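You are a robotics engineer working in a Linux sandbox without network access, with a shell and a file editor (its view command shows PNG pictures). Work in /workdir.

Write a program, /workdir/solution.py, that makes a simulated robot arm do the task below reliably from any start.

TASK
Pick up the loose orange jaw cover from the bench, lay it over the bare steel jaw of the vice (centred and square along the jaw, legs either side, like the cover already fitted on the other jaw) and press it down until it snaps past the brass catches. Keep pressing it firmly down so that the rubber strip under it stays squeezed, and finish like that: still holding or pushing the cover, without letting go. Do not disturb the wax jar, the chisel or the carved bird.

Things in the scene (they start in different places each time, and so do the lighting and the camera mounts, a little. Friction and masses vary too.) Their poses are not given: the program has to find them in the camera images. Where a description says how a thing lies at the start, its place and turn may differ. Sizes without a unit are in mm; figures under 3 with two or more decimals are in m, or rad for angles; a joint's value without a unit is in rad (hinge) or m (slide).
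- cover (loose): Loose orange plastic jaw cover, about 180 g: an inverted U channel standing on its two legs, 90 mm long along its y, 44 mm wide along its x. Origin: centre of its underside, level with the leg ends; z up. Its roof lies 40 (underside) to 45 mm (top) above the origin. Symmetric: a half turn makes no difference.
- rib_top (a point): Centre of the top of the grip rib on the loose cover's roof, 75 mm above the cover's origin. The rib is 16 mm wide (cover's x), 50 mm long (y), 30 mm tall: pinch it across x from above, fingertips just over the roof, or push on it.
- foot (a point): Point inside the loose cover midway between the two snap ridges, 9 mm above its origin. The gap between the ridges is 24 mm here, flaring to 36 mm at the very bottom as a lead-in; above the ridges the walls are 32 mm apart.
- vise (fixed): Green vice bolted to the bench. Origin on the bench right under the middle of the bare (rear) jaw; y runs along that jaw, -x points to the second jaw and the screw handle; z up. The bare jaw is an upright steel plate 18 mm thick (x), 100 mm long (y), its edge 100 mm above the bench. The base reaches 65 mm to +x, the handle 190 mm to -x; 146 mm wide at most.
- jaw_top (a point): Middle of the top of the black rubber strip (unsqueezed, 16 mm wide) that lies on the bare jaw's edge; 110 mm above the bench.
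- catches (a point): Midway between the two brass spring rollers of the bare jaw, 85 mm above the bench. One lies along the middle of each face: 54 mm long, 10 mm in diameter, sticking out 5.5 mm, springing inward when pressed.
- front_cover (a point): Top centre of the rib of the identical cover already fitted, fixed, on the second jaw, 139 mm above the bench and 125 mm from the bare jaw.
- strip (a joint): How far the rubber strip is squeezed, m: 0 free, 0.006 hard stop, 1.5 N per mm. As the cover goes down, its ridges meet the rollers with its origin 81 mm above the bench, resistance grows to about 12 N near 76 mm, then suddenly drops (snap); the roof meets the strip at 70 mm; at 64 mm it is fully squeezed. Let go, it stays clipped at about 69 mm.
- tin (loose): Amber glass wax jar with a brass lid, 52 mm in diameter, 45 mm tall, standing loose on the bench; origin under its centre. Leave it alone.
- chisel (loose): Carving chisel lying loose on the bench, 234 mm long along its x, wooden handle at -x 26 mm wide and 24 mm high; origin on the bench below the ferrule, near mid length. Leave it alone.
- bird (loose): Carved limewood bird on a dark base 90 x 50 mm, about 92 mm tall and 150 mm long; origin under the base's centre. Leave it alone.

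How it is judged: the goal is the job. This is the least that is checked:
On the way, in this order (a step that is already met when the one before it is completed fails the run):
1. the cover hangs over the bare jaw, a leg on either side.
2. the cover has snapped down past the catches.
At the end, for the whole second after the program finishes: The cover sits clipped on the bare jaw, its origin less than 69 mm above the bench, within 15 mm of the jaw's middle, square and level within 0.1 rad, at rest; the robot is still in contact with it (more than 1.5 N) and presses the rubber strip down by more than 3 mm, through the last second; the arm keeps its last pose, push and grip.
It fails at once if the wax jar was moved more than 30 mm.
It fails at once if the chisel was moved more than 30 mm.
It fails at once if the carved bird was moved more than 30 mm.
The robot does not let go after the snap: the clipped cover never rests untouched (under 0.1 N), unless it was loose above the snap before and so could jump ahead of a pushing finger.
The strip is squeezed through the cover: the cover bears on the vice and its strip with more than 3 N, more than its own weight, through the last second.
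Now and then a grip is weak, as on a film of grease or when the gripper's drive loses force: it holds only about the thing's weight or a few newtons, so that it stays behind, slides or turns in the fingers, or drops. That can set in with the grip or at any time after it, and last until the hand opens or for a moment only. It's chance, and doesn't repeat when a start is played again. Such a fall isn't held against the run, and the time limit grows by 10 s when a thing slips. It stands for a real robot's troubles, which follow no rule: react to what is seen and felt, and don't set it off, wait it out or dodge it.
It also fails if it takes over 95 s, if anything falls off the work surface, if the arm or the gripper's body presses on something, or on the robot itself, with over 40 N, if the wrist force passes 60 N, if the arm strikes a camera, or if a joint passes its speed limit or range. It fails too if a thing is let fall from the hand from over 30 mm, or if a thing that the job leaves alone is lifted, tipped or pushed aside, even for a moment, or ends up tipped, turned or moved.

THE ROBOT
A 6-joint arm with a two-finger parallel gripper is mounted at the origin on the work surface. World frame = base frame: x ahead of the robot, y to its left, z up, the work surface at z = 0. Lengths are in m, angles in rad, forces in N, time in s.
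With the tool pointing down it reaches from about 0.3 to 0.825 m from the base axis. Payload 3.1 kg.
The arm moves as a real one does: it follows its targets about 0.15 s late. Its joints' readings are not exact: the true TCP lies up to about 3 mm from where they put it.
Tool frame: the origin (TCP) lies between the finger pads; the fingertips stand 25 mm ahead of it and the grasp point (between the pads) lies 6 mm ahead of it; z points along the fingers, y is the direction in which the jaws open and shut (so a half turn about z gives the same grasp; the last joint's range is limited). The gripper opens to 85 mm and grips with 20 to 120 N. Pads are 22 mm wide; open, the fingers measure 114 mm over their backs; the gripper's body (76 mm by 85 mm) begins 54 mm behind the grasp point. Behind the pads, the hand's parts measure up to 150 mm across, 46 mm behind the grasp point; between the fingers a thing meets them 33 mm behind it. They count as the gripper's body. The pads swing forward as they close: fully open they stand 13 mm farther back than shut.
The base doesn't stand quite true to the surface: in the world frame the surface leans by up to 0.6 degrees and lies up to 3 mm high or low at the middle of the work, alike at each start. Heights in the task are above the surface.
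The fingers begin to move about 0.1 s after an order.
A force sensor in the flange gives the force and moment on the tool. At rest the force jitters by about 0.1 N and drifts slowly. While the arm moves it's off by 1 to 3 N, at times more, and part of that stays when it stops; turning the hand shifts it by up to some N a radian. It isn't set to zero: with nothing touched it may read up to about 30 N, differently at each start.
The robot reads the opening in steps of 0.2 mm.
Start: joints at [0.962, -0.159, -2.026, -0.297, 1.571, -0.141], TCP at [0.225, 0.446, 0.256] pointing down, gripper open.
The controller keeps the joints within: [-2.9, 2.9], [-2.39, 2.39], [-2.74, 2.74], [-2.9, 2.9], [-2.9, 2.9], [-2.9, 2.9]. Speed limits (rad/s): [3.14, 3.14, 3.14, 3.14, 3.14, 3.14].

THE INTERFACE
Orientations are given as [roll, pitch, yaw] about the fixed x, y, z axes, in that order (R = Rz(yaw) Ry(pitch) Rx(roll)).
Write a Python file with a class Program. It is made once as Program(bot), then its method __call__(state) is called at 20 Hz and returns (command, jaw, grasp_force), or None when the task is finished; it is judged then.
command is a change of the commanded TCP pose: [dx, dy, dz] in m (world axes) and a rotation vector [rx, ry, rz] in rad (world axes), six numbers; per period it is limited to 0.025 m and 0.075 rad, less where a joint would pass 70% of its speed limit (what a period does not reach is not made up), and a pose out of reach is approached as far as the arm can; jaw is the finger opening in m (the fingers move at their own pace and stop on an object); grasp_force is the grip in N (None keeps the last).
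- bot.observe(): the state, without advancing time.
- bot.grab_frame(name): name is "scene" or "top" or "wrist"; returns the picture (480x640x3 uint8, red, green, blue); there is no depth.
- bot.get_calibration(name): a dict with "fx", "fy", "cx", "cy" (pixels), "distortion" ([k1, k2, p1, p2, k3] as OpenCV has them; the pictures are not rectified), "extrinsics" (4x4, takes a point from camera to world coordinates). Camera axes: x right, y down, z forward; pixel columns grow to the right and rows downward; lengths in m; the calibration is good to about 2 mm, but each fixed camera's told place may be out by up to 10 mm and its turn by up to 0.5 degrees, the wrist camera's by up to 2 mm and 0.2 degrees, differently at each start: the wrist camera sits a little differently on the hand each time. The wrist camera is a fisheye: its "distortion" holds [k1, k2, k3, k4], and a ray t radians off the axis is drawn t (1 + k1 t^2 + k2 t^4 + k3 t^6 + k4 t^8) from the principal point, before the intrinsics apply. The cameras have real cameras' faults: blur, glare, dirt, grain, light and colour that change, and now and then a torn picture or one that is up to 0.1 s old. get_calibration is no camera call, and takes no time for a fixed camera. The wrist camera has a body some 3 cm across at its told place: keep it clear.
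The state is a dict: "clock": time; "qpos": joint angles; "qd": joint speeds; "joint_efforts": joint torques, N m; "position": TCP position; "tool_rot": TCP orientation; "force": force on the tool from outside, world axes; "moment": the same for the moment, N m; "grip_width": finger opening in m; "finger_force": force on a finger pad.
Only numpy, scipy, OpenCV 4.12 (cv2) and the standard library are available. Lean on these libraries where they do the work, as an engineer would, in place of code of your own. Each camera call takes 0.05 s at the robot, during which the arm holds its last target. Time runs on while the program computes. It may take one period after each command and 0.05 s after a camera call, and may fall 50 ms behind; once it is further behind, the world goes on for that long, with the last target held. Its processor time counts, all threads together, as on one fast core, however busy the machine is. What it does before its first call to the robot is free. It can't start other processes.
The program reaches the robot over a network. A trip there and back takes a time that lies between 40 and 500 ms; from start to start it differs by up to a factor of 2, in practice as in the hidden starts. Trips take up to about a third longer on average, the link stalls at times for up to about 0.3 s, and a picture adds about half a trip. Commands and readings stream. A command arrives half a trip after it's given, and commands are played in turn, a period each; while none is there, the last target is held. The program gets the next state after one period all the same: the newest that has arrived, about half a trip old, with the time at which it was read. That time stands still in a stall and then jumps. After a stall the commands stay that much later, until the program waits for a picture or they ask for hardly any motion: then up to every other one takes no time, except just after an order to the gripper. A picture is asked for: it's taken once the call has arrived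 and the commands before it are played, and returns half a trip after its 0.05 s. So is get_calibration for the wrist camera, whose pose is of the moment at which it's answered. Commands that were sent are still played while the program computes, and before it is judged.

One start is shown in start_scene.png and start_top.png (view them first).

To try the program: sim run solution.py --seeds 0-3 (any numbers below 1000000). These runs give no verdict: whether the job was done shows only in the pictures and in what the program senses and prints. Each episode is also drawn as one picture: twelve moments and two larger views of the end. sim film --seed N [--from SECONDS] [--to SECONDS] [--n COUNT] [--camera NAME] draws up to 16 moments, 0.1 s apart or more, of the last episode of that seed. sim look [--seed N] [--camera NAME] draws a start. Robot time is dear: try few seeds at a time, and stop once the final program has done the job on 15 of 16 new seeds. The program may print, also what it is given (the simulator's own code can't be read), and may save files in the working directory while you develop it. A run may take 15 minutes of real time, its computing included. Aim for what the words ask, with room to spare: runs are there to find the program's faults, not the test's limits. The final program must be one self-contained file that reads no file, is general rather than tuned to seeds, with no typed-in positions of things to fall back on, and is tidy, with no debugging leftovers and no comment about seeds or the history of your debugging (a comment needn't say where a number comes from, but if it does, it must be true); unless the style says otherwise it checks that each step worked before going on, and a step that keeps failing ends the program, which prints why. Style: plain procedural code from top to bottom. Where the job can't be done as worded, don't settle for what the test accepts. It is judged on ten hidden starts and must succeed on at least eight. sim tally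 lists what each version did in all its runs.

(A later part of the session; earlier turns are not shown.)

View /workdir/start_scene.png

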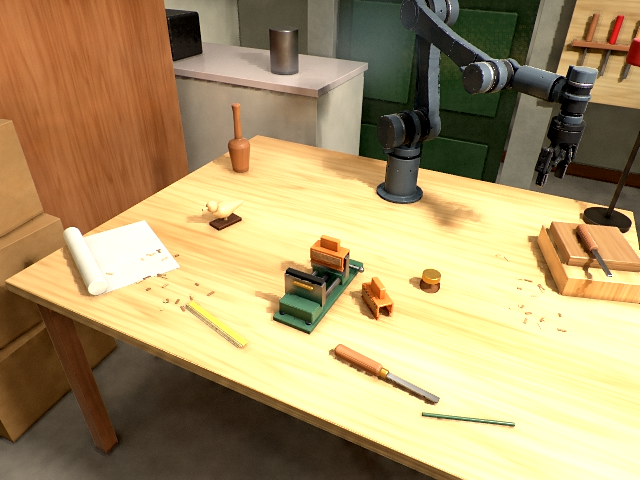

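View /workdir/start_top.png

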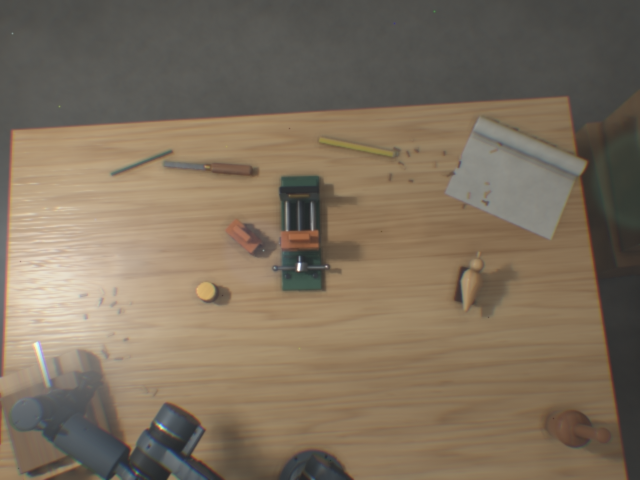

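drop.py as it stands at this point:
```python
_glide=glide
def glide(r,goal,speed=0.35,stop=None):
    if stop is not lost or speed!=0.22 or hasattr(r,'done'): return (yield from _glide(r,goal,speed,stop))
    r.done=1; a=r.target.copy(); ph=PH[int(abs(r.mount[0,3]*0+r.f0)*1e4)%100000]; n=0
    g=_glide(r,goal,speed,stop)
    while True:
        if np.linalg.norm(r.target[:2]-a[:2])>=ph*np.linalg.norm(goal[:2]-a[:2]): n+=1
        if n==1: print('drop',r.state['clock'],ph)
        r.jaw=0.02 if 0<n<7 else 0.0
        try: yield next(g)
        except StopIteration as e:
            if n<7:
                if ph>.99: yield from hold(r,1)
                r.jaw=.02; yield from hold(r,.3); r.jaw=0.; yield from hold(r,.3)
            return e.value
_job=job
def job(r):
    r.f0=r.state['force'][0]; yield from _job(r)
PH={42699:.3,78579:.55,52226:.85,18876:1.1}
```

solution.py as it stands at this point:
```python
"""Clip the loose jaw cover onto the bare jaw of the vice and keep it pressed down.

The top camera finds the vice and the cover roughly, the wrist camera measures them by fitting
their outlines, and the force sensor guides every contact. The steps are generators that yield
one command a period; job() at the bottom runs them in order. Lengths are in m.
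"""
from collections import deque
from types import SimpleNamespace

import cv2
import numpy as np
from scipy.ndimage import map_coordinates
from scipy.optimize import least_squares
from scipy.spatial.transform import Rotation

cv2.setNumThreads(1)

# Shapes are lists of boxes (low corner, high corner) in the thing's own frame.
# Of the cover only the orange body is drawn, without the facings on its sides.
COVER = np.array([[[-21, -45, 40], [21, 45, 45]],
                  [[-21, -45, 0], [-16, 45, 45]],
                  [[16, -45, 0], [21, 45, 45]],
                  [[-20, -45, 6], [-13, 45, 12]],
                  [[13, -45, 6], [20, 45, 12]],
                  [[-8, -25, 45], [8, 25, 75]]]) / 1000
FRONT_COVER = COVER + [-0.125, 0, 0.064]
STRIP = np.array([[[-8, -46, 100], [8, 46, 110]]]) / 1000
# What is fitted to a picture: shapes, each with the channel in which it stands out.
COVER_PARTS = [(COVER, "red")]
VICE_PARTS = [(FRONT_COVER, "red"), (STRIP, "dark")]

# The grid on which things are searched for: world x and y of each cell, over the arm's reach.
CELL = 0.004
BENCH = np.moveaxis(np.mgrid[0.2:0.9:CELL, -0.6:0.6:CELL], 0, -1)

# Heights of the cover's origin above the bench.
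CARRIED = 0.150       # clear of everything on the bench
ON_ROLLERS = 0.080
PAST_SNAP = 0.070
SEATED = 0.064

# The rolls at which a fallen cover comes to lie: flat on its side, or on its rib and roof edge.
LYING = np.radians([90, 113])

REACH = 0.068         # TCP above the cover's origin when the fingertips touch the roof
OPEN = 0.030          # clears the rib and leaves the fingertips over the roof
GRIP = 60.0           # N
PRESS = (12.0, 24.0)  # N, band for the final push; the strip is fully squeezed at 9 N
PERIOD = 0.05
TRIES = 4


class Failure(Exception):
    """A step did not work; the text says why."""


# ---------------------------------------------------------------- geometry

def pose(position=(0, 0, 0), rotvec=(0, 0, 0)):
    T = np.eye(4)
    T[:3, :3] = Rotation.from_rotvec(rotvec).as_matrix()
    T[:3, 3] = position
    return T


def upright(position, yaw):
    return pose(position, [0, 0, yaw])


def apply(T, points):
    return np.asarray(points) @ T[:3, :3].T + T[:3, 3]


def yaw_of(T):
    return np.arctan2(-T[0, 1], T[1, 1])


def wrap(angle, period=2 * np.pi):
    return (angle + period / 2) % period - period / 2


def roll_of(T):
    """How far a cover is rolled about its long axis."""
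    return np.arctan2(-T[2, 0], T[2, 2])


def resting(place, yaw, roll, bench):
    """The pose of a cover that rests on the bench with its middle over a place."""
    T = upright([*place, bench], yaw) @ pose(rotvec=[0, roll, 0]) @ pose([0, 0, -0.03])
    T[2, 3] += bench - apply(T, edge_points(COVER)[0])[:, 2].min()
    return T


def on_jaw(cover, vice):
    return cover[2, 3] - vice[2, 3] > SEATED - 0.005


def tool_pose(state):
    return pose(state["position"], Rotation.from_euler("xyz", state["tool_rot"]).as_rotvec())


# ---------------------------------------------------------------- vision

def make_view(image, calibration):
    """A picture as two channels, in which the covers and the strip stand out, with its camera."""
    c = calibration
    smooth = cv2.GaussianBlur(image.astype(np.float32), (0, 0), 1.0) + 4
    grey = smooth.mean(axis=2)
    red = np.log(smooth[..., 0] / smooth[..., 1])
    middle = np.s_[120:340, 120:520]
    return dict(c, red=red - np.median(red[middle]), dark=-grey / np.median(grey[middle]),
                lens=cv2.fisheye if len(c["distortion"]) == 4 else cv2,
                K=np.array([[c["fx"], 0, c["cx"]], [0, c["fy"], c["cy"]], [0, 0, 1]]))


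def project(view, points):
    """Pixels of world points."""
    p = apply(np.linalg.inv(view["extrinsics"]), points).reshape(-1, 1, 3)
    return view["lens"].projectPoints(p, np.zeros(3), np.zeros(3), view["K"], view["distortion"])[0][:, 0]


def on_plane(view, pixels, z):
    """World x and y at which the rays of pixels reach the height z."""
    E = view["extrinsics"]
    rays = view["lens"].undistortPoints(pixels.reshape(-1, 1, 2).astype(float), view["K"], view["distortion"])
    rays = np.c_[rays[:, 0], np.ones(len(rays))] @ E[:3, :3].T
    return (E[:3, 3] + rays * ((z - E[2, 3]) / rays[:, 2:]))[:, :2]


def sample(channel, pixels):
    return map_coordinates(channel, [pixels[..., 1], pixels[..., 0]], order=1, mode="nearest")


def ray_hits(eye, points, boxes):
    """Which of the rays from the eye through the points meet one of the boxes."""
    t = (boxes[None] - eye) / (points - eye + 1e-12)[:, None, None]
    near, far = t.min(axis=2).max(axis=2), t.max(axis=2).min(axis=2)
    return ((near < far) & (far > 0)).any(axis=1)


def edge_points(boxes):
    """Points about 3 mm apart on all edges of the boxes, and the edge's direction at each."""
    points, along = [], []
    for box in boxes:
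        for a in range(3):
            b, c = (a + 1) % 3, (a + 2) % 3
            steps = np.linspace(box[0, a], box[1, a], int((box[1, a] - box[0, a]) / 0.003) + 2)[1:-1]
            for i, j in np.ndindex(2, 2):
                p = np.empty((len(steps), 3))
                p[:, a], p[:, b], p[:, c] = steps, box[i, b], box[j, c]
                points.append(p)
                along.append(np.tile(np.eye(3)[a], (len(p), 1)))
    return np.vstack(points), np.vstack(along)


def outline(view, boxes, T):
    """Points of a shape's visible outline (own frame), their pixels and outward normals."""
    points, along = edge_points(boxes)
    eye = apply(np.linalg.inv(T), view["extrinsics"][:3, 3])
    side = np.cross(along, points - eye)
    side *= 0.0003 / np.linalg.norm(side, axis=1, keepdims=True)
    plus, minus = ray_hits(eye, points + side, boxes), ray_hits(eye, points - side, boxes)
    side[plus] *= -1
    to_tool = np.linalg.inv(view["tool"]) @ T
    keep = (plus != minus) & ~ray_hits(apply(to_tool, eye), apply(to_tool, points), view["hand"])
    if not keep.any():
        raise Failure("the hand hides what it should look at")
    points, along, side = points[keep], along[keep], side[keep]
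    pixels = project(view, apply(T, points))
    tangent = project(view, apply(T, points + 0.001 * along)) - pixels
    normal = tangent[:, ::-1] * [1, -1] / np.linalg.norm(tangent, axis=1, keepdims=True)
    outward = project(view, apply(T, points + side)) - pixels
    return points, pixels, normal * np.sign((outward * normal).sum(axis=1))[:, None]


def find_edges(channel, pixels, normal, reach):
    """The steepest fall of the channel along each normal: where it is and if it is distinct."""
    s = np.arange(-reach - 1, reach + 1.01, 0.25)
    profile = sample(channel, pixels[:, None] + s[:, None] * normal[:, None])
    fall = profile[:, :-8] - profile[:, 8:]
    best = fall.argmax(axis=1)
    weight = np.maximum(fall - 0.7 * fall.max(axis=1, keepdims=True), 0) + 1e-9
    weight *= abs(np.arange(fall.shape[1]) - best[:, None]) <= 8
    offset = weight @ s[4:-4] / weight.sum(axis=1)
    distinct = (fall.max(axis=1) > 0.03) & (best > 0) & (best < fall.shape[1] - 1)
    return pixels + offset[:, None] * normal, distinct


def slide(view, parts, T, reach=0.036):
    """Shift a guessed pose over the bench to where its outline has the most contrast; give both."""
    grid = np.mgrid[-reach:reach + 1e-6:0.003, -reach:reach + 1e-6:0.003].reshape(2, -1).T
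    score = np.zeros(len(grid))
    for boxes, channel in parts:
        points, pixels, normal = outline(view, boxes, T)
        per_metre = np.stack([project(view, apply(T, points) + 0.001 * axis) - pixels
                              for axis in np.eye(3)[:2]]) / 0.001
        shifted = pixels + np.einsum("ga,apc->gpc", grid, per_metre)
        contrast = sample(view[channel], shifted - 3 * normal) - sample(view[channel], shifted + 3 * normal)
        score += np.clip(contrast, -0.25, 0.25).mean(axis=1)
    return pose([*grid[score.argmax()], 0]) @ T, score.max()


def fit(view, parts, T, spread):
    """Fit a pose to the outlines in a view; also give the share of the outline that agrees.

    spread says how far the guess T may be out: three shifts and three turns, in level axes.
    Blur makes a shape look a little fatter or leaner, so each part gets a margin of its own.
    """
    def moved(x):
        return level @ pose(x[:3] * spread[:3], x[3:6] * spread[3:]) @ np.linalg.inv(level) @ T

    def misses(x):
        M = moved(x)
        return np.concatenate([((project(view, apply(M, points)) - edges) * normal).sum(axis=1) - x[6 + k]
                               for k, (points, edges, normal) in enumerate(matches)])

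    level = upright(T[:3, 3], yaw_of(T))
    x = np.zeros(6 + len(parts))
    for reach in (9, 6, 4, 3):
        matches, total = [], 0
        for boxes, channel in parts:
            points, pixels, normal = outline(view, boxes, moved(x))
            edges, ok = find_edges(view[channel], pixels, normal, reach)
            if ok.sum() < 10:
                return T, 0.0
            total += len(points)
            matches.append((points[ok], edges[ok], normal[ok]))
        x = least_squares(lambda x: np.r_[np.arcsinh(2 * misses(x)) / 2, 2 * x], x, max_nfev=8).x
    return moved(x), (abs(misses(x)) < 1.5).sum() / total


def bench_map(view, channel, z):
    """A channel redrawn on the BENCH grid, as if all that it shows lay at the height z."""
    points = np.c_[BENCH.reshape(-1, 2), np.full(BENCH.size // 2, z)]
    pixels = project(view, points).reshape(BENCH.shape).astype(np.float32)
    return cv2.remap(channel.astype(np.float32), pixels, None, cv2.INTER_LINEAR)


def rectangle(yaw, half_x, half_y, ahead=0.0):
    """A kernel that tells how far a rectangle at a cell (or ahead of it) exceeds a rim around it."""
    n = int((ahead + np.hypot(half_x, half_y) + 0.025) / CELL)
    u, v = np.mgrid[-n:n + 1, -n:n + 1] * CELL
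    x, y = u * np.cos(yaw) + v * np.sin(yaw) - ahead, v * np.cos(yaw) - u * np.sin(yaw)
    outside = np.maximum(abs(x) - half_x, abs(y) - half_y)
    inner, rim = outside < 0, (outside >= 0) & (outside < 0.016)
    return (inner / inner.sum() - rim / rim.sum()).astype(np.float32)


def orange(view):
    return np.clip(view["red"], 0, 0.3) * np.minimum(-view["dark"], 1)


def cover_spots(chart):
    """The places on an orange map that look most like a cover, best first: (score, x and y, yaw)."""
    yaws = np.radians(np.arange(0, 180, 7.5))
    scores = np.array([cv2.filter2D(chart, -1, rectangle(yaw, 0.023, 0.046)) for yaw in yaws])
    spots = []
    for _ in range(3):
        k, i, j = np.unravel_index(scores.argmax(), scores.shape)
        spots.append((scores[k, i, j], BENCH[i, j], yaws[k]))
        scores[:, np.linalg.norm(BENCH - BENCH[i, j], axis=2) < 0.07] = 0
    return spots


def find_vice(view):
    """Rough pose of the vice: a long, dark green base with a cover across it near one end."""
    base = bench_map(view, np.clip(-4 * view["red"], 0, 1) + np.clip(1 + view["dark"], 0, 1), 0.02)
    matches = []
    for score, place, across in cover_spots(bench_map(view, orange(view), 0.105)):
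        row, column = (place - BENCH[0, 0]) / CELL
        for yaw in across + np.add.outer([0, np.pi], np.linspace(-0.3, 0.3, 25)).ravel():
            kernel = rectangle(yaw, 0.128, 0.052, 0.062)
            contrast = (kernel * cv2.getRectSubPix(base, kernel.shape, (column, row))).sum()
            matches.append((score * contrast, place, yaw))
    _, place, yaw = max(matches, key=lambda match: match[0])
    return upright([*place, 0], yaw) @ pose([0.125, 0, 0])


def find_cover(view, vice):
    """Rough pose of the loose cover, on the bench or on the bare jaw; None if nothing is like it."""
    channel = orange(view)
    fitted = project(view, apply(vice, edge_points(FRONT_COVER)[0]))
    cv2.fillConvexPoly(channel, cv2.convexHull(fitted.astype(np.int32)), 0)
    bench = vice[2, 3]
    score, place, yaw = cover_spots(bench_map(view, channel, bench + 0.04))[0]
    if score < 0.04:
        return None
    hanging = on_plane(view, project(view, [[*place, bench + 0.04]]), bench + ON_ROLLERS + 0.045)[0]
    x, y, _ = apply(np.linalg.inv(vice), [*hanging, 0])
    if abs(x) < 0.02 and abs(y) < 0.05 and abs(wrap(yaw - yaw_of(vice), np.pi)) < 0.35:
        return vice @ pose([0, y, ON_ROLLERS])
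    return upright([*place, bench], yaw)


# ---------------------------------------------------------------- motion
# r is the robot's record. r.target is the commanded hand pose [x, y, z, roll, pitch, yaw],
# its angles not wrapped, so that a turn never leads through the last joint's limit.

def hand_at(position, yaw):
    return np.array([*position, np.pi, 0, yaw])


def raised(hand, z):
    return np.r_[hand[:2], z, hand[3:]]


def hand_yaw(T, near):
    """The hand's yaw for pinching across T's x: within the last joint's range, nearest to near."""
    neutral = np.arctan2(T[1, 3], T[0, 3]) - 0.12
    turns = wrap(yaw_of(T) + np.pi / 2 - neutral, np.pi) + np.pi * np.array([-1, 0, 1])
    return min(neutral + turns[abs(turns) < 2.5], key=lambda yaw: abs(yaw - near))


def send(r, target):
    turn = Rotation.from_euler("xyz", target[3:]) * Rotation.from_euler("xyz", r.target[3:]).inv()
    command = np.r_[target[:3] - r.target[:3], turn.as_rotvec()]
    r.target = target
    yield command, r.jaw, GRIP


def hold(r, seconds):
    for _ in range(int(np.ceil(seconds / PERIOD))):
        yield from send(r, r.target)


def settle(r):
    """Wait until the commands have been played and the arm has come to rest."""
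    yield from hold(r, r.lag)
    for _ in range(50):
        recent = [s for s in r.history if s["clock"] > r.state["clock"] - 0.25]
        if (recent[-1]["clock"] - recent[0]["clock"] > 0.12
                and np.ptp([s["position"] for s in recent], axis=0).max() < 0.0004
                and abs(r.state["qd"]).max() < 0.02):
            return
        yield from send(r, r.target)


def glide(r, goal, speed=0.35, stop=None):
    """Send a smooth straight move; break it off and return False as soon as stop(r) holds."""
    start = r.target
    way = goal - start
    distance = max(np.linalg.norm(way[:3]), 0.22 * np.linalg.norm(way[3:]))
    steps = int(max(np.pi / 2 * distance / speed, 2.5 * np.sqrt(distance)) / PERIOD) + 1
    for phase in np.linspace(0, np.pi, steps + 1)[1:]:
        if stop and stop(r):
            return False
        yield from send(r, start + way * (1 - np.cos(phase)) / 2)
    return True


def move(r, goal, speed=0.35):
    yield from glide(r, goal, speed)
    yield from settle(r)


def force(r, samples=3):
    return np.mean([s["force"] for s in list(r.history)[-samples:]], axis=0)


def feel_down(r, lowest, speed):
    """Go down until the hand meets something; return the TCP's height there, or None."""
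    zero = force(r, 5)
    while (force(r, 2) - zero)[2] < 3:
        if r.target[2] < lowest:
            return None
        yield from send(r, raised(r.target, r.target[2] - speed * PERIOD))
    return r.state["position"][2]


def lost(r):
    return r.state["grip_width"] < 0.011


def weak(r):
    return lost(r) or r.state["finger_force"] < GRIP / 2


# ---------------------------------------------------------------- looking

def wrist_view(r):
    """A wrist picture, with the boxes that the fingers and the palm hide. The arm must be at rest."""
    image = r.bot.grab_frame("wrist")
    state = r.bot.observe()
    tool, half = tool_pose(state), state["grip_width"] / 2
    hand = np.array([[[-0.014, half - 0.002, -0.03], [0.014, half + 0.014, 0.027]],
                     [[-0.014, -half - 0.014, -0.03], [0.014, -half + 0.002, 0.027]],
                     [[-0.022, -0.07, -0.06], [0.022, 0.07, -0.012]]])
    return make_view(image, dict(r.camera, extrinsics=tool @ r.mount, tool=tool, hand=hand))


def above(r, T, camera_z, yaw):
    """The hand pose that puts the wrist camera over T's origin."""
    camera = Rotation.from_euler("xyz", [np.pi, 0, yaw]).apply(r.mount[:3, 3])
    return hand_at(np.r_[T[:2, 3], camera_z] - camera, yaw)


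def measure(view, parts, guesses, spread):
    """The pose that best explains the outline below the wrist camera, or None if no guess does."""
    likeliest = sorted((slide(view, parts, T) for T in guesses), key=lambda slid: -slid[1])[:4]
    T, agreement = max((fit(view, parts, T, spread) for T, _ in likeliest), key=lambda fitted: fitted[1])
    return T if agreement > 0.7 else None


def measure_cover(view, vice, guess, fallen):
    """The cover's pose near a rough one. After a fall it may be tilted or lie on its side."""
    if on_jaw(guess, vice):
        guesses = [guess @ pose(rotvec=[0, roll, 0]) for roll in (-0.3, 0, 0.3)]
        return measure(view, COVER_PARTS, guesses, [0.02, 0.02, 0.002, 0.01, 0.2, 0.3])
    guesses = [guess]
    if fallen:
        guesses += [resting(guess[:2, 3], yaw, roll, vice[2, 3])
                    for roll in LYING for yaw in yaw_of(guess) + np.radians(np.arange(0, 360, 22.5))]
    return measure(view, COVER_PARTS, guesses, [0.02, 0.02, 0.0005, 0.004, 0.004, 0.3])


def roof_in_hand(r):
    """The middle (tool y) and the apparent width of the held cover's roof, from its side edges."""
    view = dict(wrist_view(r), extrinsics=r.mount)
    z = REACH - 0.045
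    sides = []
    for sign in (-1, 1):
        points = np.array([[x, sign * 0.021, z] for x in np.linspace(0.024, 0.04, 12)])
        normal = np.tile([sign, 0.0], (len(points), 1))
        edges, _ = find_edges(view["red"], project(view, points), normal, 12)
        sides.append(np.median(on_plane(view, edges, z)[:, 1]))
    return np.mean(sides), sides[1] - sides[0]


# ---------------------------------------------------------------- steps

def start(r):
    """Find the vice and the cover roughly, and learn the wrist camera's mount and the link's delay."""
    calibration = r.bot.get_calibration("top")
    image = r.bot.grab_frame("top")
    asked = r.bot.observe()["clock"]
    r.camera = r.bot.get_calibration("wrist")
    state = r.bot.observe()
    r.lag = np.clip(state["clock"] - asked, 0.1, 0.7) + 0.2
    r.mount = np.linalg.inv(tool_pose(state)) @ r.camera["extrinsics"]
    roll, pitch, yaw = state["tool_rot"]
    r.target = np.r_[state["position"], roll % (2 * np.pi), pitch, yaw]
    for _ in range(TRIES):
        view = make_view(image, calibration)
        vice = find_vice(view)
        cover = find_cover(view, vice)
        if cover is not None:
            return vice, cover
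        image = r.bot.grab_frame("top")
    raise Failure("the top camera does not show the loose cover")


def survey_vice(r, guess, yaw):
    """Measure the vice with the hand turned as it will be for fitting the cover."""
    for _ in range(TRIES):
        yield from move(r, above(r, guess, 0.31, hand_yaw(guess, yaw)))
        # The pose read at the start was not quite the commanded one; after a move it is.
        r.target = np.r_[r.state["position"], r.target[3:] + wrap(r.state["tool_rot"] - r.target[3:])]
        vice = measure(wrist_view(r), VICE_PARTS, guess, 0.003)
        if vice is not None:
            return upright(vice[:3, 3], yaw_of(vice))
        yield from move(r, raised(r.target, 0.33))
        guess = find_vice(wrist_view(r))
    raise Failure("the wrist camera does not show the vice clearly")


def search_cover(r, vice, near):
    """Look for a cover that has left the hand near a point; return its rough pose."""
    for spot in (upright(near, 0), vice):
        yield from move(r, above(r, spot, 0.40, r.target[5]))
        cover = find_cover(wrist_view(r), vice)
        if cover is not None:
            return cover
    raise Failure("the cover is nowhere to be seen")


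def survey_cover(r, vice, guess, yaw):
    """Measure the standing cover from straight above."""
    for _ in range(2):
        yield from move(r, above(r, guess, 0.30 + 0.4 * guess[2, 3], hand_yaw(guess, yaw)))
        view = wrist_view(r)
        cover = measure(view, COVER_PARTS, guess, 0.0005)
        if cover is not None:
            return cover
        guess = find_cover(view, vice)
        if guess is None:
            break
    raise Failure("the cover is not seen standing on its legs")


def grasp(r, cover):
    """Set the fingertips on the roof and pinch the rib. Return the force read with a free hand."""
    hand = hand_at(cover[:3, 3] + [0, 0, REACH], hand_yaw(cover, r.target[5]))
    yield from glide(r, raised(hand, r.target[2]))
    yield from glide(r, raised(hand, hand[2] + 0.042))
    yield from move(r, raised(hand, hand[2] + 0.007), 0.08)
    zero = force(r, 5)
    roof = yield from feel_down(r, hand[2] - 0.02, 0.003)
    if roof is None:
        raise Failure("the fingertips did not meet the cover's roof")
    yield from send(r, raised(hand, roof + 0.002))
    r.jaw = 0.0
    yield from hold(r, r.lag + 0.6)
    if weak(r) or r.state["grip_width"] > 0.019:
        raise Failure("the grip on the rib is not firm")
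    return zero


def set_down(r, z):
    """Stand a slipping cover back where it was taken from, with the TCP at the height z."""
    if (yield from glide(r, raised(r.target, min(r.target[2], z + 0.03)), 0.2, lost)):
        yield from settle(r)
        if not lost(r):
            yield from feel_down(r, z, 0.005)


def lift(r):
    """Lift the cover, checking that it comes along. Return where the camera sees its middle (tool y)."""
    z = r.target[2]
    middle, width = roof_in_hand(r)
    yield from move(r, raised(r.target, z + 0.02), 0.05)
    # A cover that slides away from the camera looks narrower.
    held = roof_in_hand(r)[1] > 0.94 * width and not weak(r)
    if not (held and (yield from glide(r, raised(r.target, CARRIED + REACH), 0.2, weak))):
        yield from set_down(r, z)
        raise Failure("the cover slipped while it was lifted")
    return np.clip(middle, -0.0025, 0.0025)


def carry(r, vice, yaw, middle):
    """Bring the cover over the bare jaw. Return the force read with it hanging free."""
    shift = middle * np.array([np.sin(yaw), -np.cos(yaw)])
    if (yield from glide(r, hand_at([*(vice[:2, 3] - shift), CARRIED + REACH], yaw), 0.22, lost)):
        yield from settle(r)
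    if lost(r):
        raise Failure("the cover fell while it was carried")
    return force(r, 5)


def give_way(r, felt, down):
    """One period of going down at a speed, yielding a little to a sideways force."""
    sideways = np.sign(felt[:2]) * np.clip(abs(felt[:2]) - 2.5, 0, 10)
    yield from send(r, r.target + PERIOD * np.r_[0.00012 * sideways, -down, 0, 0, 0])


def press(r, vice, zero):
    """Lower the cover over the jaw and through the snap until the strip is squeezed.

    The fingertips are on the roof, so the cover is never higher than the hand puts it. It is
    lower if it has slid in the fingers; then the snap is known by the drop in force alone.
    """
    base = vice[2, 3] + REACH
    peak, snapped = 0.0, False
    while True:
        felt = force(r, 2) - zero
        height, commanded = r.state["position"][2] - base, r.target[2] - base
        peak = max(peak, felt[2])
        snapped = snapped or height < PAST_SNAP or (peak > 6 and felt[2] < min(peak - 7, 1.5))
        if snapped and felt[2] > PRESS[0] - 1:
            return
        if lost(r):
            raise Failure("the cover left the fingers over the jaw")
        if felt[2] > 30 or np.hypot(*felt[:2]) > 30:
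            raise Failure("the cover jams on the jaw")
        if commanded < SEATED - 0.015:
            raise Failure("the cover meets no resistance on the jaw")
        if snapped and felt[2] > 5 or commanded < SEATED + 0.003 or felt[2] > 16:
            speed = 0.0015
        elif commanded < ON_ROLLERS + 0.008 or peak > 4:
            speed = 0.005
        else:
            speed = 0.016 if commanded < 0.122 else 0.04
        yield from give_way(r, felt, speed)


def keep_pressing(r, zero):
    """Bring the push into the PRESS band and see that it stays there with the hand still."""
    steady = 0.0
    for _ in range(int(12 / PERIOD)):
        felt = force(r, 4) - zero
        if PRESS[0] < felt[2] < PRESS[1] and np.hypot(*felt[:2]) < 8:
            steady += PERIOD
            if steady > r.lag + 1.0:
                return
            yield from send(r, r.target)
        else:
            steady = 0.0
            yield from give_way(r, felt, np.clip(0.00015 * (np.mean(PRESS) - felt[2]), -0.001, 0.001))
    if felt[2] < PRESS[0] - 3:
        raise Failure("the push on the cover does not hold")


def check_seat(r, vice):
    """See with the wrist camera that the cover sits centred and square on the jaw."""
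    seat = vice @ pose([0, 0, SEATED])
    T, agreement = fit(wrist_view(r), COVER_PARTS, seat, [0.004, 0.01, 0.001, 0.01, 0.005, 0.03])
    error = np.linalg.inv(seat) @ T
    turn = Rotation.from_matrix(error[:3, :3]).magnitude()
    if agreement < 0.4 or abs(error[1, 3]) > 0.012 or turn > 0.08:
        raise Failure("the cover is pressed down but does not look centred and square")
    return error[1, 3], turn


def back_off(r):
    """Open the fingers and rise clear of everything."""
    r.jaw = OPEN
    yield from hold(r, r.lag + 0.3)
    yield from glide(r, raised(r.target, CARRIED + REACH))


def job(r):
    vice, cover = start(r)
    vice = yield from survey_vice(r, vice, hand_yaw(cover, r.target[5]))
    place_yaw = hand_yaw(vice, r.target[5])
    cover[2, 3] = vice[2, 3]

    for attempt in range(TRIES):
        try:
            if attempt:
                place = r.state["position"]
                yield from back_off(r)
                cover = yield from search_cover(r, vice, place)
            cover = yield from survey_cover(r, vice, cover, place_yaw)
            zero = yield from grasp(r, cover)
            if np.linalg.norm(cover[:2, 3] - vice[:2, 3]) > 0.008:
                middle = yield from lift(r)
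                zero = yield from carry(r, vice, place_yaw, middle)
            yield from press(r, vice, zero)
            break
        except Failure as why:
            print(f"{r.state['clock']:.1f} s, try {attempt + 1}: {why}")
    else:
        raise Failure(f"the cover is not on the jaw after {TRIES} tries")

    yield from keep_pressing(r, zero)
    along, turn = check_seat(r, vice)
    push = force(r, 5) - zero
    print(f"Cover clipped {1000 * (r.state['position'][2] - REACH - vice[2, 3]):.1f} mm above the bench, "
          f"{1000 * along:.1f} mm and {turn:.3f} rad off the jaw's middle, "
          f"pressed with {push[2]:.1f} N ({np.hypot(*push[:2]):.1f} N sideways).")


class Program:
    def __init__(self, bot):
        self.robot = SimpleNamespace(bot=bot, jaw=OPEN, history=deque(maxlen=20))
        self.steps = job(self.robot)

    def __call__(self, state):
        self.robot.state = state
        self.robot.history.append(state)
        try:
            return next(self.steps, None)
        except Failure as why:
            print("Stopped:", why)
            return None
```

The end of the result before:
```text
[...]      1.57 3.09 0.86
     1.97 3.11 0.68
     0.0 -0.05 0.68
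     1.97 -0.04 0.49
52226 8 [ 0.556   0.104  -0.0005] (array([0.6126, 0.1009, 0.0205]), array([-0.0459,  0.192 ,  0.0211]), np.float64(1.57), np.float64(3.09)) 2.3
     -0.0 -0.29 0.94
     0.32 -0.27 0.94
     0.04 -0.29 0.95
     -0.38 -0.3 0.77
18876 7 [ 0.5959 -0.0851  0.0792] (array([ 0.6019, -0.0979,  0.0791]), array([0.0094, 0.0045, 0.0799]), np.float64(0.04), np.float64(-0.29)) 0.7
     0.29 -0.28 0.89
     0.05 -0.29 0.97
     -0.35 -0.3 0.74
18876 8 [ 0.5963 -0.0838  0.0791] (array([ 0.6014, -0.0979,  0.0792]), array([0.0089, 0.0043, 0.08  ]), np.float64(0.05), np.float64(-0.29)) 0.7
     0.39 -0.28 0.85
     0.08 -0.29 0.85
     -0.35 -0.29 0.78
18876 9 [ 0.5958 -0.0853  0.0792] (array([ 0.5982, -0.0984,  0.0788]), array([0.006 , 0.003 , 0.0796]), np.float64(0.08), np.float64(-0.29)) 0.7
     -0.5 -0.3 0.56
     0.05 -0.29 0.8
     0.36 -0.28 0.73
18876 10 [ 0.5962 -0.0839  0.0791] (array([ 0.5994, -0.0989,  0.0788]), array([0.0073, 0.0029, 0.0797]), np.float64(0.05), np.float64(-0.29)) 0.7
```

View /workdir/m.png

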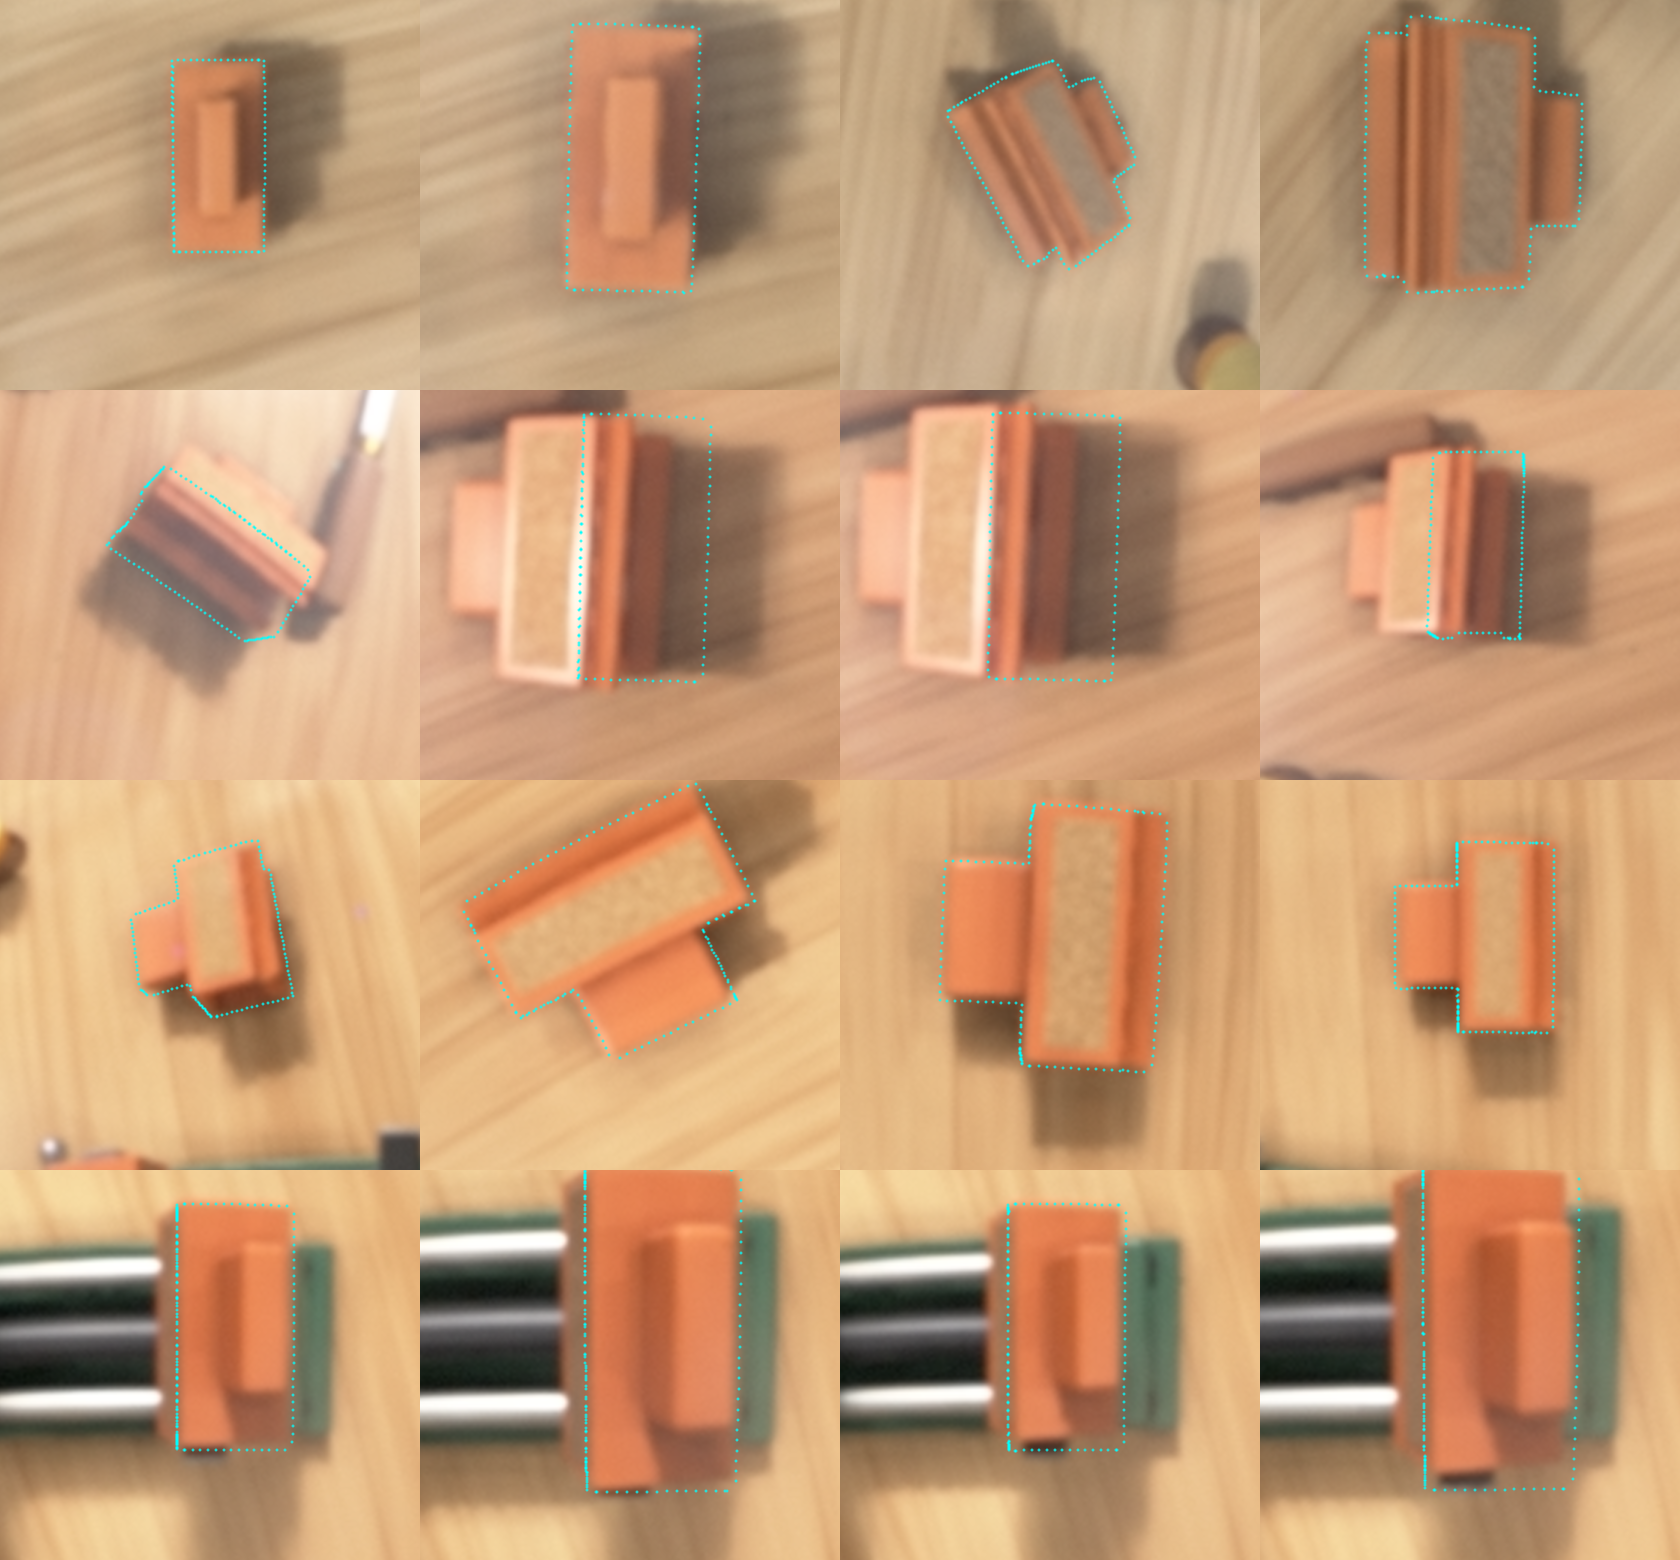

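```bash
cd /workdir; python3 - <<'E'
s=open('solution.py').read()
def rep(a,b):
    global s
    assert a in s,a
    s=s.replace(a,b)
def cut(a,b,new):
    global s
    i=s.index(a); j=s.index(b,i); s=s[:i]+new+s[j:]
rep('''    red = np.log(smooth[..., 0] / smooth[..., 1])
''','''    red, yellow = np.log(smooth[..., 0] / smooth[..., 1]), np.log(smooth[..., 1] / smooth[..., 2])
''')
rep("red=red - np.median(red[middle]), dark","red=red - np.median(red[middle]), yellow=yellow, dark")
rep('"""A picture as two channels, in which the covers and the strip stand out, with its camera."""','"""A picture as channels in which the things stand out from the bench, with its camera."""')
cut("    if on_jaw(guess, vice):","    guesses = [guess]",'''    spread = [0.02, 0.02, 0.0005, 0.004, 0.004, 0.3]
    if on_jaw(guess, vice):
        cover = measure(view, COVER_PARTS, [guess], spread)
        if cover is None:
            return None
        # The ridges straddle the jaw, so a roof that is off to one side means a tilt about them.
        x, y, _ = apply(np.linalg.inv(vice), cover[:3, 3])
        return vice @ pose([0, y, ON_ROLLERS + 0.009], [0, np.arctan2(x, 0.033), 0]) @ pose([0, 0, -0.009])
''')
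rep("guesses, [0.02, 0.02, 0.0005, 0.004, 0.004, 0.3])","guesses, spread)")
rep("vice = measure(wrist_view(r), VICE_PARTS, guess, 0.003)","vice = measure(wrist_view(r), VICE_PARTS, [guess], [0.02, 0.02, 0.003, 0.004, 0.004, 0.3])")

cut("def hand_yaw","def send",'''def behind(hand, distance):
    """A hand pose drawn back along its fingers."""
    return np.r_[hand[:3] - Rotation.from_euler("xyz", hand[3:]).apply([0, 0, distance]), hand[3:]]


def neutral_yaw(position):
    """The hand's yaw at a place when the last joint is in the middle of its range."""
    return np.arctan2(position[1], position[0]) - 0.12


def hand_yaw(T, near):
    """The hand's yaw for pinching across T's x: within the last joint's range, nearest to near."""
    neutral = neutral_yaw(T[:3, 3])
    turns = wrap(yaw_of(T) + np.pi / 2 - neutral, np.pi) + np.pi * np.array([-1, 0, 1])
    return min(neutral + turns[abs(turns) < 2.5], key=lambda yaw: abs(yaw - near))


def slanted_hand(position, heading, lean, vice):
    """A hand pose that leans towards a heading; None if the arm or the vice does not allow it."""
    for yaw, pitch in ((heading + np.pi, -lean), (heading, lean)):
        yaw = neutral_yaw(position) + wrap(yaw - neutral_yaw(position))
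        hand = np.r_[position, np.pi, pitch, yaw]
        if abs(yaw - neutral_yaw(position)) < 2.2 and has_room(hand, vice):
            return hand
    return None


def has_room(hand, vice):
    """Whether the arm reaches a slanted hand pose and the hand keeps clear of the vice there."""
    back, radius = np.array([[0, 0.05, 0.1, 0.15, 0.2, 0.25], [0.05, 0.075, 0.09, 0.09, 0.07, 0.07]])
    axis = np.array([behind(hand, distance)[:3] for distance in back])
    local = apply(np.linalg.inv(vice), axis)
    gap = np.linalg.norm(local - np.clip(local, [-0.19, -0.055, 0], [0.065, 0.055, 0.125]), axis=1)
    return (gap > radius).all() and 0.33 < np.hypot(*axis[-1, :2]) < 0.8


''')
cut("def feel_down","def lost",'''def feel(r, way, speed, distance):
    """Go along a direction until the hand meets something; return the TCP there, or None."""
    zero = force(r, 5)
    for _ in range(int(distance / (speed * PERIOD))):
        if (zero - force(r, 2)) @ way > 3:
            return r.state["position"]
        yield from send(r, r.target + np.r_[speed * PERIOD * way, 0, 0, 0])
    return None


''')
rep("PERIOD = 0.05\n","DOWN = np.array([0, 0, -1.0])\nPERIOD = 0.05\n")
cut("def survey_cover","def lift",'''def survey_cover(r, vice, guess, yaw, fallen):
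    """Measure the cover from straight above. Return its pose and the view."""
    for _ in range(2):
        yield from move(r, above(r, guess, 0.33 if on_jaw(guess, vice) else 0.30, hand_yaw(guess, yaw)))
        view = wrist_view(r)
        cover = measure_cover(view, vice, guess, fallen)
        if cover is not None:
            return cover, view
        guess = find_cover(view, vice)
        if guess is None:
            break
    raise Failure("the cover is not seen in a pose that the hand can take it from")


def bench_is_bare(view, T, length):
    """Whether the bench has one plain colour from T's origin to a length along its x."""
    x, y = np.mgrid[0:length:0.004, -0.07:0.07:0.004].reshape(2, -1)
    pixels = project(view, apply(T, np.c_[x, y, np.full(len(x), 0.02)]))
    red, yellow = sample(view["red"], pixels), sample(view["yellow"], pixels)
    return np.mean((abs(red - np.median(red)) > 0.1) | (abs(yellow - np.median(yellow)) > 0.2)) < 0.06


def stand_up(r, vice, cover, view):
    """Pinch the rib of a lying cover by its ends, roll it onto its legs and let go. Return its rough pose.

    The fingers meet the rib at a slant, so the hand leans one way at first and the other way at the end.
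    """
    slant, left_over = np.radians(60), np.radians(10)
    heading, lean = yaw_of(cover), roll_of(cover) - slant
    pinch = apply(cover, [0.0015 - 0.022 * np.sin(slant), 0, 0.06 + 0.022 * np.cos(slant)])
    take = slanted_hand(pinch, heading, lean, vice)
    beyond_rib = upright([*apply(cover, [0, 0, 0.085])[:2], vice[2, 3]], heading)
    if take is None or not bench_is_bare(view, beyond_rib, 0.09 * np.tan(lean)):
        raise Failure("the cover lies on its side, and the hand has no room to stand it up")
    for turn in (0, 0.4, -0.4, 0.8, -0.8, 1.2, -1.2, 1.6, -1.6):
        standing = resting(apply(cover, [0, 0, 0.03])[:2], heading + turn, left_over, vice[2, 3])
        pitch = (left_over - slant) * np.sign(take[4])
        put = np.r_[apply(standing @ np.linalg.inv(cover), pinch), np.pi, pitch, take[5] + turn]
        if abs(put[5] - neutral_yaw(put)) < 2.2 and has_room(put, vice):
            break
    else:
        raise Failure("the cover lies on its side, and the hand has no room to set it down")

    r.jaw = 0.066
    yield from glide(r, raised(behind(take, 0.04), 0.17))
    yield from move(r, behind(take, 0.04), 0.2)
    zero = force(r, 5)
    yield from glide(r, take, 0.04, lambda r: np.linalg.norm(force(r) - zero) > 8)
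    yield from settle(r)
    r.jaw = 0.0
    yield from hold(r, r.lag + 0.5)
    if weak(r) or abs(r.state["grip_width"] - 0.05) > 0.005:
        raise Failure("the grip on the rib's ends is not firm")
    yield from glide(r, raised(r.target, put[2] + 0.02), 0.15)
    yield from glide(r, raised(put, put[2] + 0.02))
    yield from move(r, raised(put, put[2] + 0.006))
    yield from feel(r, DOWN, 0.005, 0.018)
    yield from back_off(r)
    return upright([*standing[:2, 3], vice[2, 3]], heading + turn)


def grasp(r, vice, cover):
    """Set the fingertips on the roof and pinch the rib. Return the force read with a free hand."""
    yaw = hand_yaw(cover, r.target[5])
    hand = np.r_[apply(cover, [0, 0, REACH]), np.pi + roll_of(cover) * np.sin(yaw - yaw_of(cover)), 0, yaw]
    doubt = 0.014 if on_jaw(cover, vice) else 0.007
    yield from glide(r, raised(behind(hand, 0.045), max(r.target[2], hand[2] + 0.045)))
    yield from glide(r, behind(hand, 0.045))
    yield from move(r, behind(hand, doubt), 0.08)
    zero = force(r, 5)
    roof = yield from feel(r, -cover[:3, 2], 0.003, doubt + 0.02)
    if roof is None:
        raise Failure("the fingertips did not meet the cover's roof")
    yield from send(r, behind(r.target, 0.002 + (roof - r.target[:3]) @ cover[:3, 2]))
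    r.jaw = 0.0
    yield from hold(r, r.lag + 0.6)
    if weak(r) or r.state["grip_width"] > 0.019:
        raise Failure("the grip on the rib is not firm")
    return zero


def set_down(r, z):
    """Stand a slipping cover back where it was taken from, with the TCP at the height z."""
    if (yield from glide(r, raised(r.target, min(r.target[2], z + 0.03)), 0.2, lost)):
        yield from settle(r)
        if not lost(r):
            yield from feel(r, DOWN, 0.005, r.target[2] - z)


''')
cut("    if (yield from glide(r, hand_at([*(vice","    if lost(r):",'''    over = hand_at([*(vice[:2, 3] - shift), CARRIED + REACH], yaw)
    if (yield from glide(r, over, 0.22, lost)):
        yield from move(r, raised(over, vice[2, 3] + OVER_JAW + REACH), 0.06)
''')
rep("ON_ROLLERS = 0.080\n","OVER_JAW = 0.120\nON_ROLLERS = 0.080\n")
rep("speed = 0.016 if commanded < 0.122 else 0.04","speed = 0.016")
rep('''def give_way''','''def straighten(r, vice, zero):
    """Centre and level a cover that was gripped where it had fallen onto the jaw."""
    level = hand_at([*vice[:2, 3], r.target[2]], hand_yaw(vice, r.target[5]))
    if not (yield from glide(r, level, 0.04, lambda r: np.linalg.norm(force(r) - zero) > 35)):
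        raise Failure("the cover is wedged on the jaw")
    yield from settle(r)


def give_way''')
cut("def back_off","class Program",'''def back_off(r):
    """Open the fingers, draw them out and rise clear of everything."""
    r.jaw = max(OPEN, r.state["grip_width"] + 0.016 * (r.jaw == 0))
    yield from hold(r, 0.5)
    if r.target[2] < CARRIED + REACH - 0.035:
        yield from glide(r, behind(r.target, 0.035))
    yield from glide(r, hand_at([*r.target[:2], CARRIED + REACH], r.target[5]))
    r.jaw = OPEN


def job(r):
    vice, cover = start(r)
    vice = yield from survey_vice(r, vice, hand_yaw(cover, r.target[5]))
    place_yaw = hand_yaw(vice, r.target[5])
    cover[2, 3] = vice[2, 3]

    for attempt in range(TRIES):
        try:
            fallen = attempt > 0 and (lost(r) or r.jaw > 0 or r.state["grip_width"] > 0.019)
            if attempt > 0:
                place = r.state["position"]
                yield from back_off(r)
            if fallen:
                cover = yield from search_cover(r, vice, place)
            cover, view = yield from survey_cover(r, vice, cover, place_yaw, fallen)
            if roll_of(cover) > 1:
                cover = yield from stand_up(r, vice, cover, view)
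                cover, view = yield from survey_cover(r, vice, cover, r.target[5], True)
                if roll_of(cover) > 1:
                    raise Failure("the cover fell over again")
            zero = yield from grasp(r, vice, cover)
            if on_jaw(cover, vice):
                yield from straighten(r, vice, zero)
            else:
                middle = yield from lift(r)
                zero = yield from carry(r, vice, place_yaw, middle)
            cover = vice @ pose([0, 0, ON_ROLLERS])
            yield from press(r, vice, zero)
            break
        except Failure as why:
            print(f"{r.state['clock']:.1f} s, try {attempt + 1}: {why}")
    else:
        raise Failure(f"the cover is not on the jaw after {TRIES} tries")

    yield from keep_pressing(r, zero)
    along, turn = check_seat(r, vice)
    push = force(r, 5) - zero
    print(f"Cover clipped {1000 * (r.state['position'][2] - REACH - vice[2, 3]):.1f} mm above the bench, "
          f"{1000 * along:.1f} mm and {turn:.3f} rad off the jaw's middle, "
          f"pressed with {push[2]:.1f} N ({np.hypot(*push[:2]):.1f} N sideways).")


''')
open('solution.py','w').write(s)
E
sed -i 's/if ph>.99: yield from hold(r,1)/if ph>.99: yield from move(r,raised(goal,goal[2]-.02))/' drop.py; cat solution.py wrap.py drop.py > dev.py; sim run dev.py --seeds 7,10,11
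```

```text
seed 7: ran (59.66 s, 1.38 s of it while the program computed)
  peaks (forces smoothed over 0.04 s; joint_speed as a share of its limit): {'wrist_N': 21.42, 'joint_speed': 0.31}
  printed:
     fit 2 [ 0.6335 -0.0446  0.0007] d [-0.0008  0.0018  0.0007] [-0.0001  0.0007  0.0134] q 0.95
     fit 1 [0.6157 0.3479 0.0007] d [ 0.0001 -0.0007 -0.    ] [ 0.      0.     -0.0267] q 0.95
    drop 22.375 0.3
    23.3 s, try 1: the cover fell while it was carried
     fit 1 [0.6215 0.2112 0.0007] d [ 0.0007 -0.0015 -0.    ] [0.0001 0.     0.0776] q 0.96
     fit 1 [0.6044 0.1964 0.0217] d [-0.     -0.0016  0.0015] [-0.075 -0.     0.   ] q 0.64
     fit 1 [0.6379 0.2264 0.0217] d [-0.     -0.0017 -0.0014] [-0.0757 -0.0001 -0.    ] q 0.63
     fit 1 [0.6333 0.2224 0.0376] d [ 0.0008 -0.0018 -0.0017] [-0.0692  0.     -0.0295] q 0.42
     fit 1 [ 0.6336 -0.0449  0.065 ] d [ 0.0001 -0.0003  0.0003] [-0.0009  0.0007  0.0022] q 0.89
    Cover clipped 64.4 mm above the bench, -0.3 mm and 0.002 rad off the jaw's middle, pressed with 21.4 N (6.8 N sideways).
    log 42699
seed 10: ran (58.71 s, 6.17 s of it while the program computed)
  peaks (forces smoothed over 0.04 s; joint_speed as a share of its limit): {'wrist_N': 11.67, 'joint_speed': 0.27}
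  printed:
     fit 2 [ 0.6164 -0.0965 -0.0004] d [-0.0009  0.0006 -0.0004] [-0.0004  0.0001 -0.0034] q 0.96
     fit 1 [ 0.5695  0.2439 -0.0004] d [ 0.0001 -0.0019 -0.    ] [0.0001 0.     0.043 ] q 0.98
    drop 23.5 0.85
    25.8 s, try 1: the cover fell while it was carried
     fit 1 [ 0.5546  0.0048 -0.0004] d [-0.0027  0.0024 -0.    ] [-0.     -0.0002 -0.0659] q 0.47
     fit 1 [ 0.5667 -0.0216  0.0206] d [0.     0.0037 0.0007] [0.0388 0.0002 0.0001] q 0.43
     fit 1 [0.5334 0.0166 0.0206] d [-0.      0.0037  0.0007] [ 0.1332 -0.0001 -0.0001] q 0.46
     fit 1 [0.5636 0.0125 0.0365] d [ 0.0004 -0.0014 -0.0009] [ 0.0132 -0.0001  0.0058] q 0.23
     fit 1 [ 0.5508  0.0071 -0.0004] d [ 0.0006  0.0014 -0.    ] [ 0.     -0.     -0.0116] q 0.52
     fit 1 [0.5296 0.0196 0.0206] d [-0.     -0.0001  0.0007] [ 0.0056  0.     -0.    ] q 0.39
     fit 1 [0.527  0.0198 0.0365] d [ 0.     -0.0023  0.    ] [-0.0067 -0.0003 -0.0029] q 0.46
     fit 1 [0.5631 0.0129 0.0365] d [-0.0007 -0.0013  0.0016] [-0.1054 -0.0001 -0.0448] q 0.29
    34.9 s, try 2: the cover is not seen in a pose that the hand can take it from
     fit 1 [0.572  0.0017 0.0365] d [ 0.0008  0.0013 -0.0018] [-0.0092  0.0002 -0.0043] q 0.52
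     fit 1 [0.5375 0.0218 0.0365] d [ 0.0004  0.0018 -0.0008] [ 0.0513 -0.0001  0.0218] q 0.40
     fit 1 [ 0.5487  0.0117 -0.0004] d [ 0.0027 -0.0014 -0.    ] [-0.      0.     -0.0496] q 0.50
     fit 1 [0.532  0.0247 0.0206] d [ 0.      0.0026 -0.0022] [ 0.0268  0.0001 -0.    ] q 0.39
     fit 1 [0.535  0.0203 0.0365] d [-0.0003 -0.0012  0.0008] [ 0.0694 -0.0001  0.0295] q 0.36
     fit 1 [0.5705 0.0028 0.0365] d [-0.0001 -0.0002  0.0003] [-0.0136  0.0002 -0.0062] q 0.45
     fit 1 [ 0.5484  0.0126 -0.0004] d [ 0.0007 -0.0015 -0.    ] [ 0.      0.     -0.0572] q 0.51
     fit 1 [0.5319 0.0256 0.0206] d [ 0.      0.0029 -0.0001] [ 0.0477 -0.     -0.    ] q 0.36
    46.0 s, try 3: the cover is not seen in a pose that the hand can take it from
     fit 1 [0.5365 0.0218 0.0365] d [-0.0007  0.0001  0.0016] [ 0.0541 -0.0001  0.023 ] q 0.33
     fit 1 [0.5713 0.0027 0.0365] d [ 0.0007 -0.0007 -0.0016] [-0.0163  0.0002 -0.0072] q 0.48
     fit 1 [ 0.5487  0.012  -0.0004] d [ 0.0013 -0.0027 -0.    ] [ 0.      0.     -0.0384] q 0.49
     fit 1 [0.5305 0.0187 0.0206] d [-0.     -0.0037 -0.0006] [-0.1439  0.     -0.    ] q 0.44
     fit 1 [0.5367 0.0221 0.0365] d [-0.0007  0.0004  0.0016] [ 0.0547 -0.0001  0.0232] q 0.36
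     fit 1 [0.5714 0.0027 0.0365] d [ 0.0007 -0.0006 -0.0016] [-0.0202  0.0002 -0.0088] q 0.49
     fit 1 [ 0.5488  0.0111 -0.0004] d [ 0.0006 -0.0022 -0.    ] [ 0.0001  0.     -0.0192] q 0.46
     fit 1 [0.5304 0.0188 0.0206] d [-0.     -0.0036 -0.0007] [-0.1419  0.     -0.    ] q 0.43
    56.1 s, try 4: the cover is not seen in a pose that the hand can take it from
    Stopped: the cover is not on the jaw after 4 tries
    log 52226
seed 11: ran (61.02 s, 1.03 s of it while the program computed)
  peaks (forces smoothed over 0.04 s; joint_speed as a share of its limit): {'wrist_N': 23.51, 'joint_speed': 0.35}
  printed:
     fit 2 [ 0.5917 -0.0995 -0.0008] d [ 0.0008  0.0032 -0.0008] [-0.0004 -0.001   0.0261] q 0.90
     fit 1 [ 0.4261  0.292  -0.0008] d [ 0.0008  0.0003 -0.    ] [ 0.     -0.0001  0.0219] q 1.00
    29.7 s, try 1: the cover fell while it was carried
     fit 1 [ 0.604  -0.0987  0.0792] d [-0.0004 -0.0024  0.    ] [0.0001 0.0002 0.0044] q 0.90
     fit 1 [ 0.5923 -0.0965  0.0632] d [-0.0003  0.003  -0.    ] [-0.0017 -0.     -0.0067] q 0.92
    Cover clipped 68.6 mm above the bench, 3.0 mm and 0.007 rad off the jaw's middle, pressed with 20.7 N (4.9 N sideways).
    log 18876
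seed 7 drawn, picture: /workdir/pics/film_25_7.png
seed 10 drawn, picture: /workdir/pics/film_25_10.png
seed 11 drawn, picture: /workdir/pics/film_25_11.png
3 run
```

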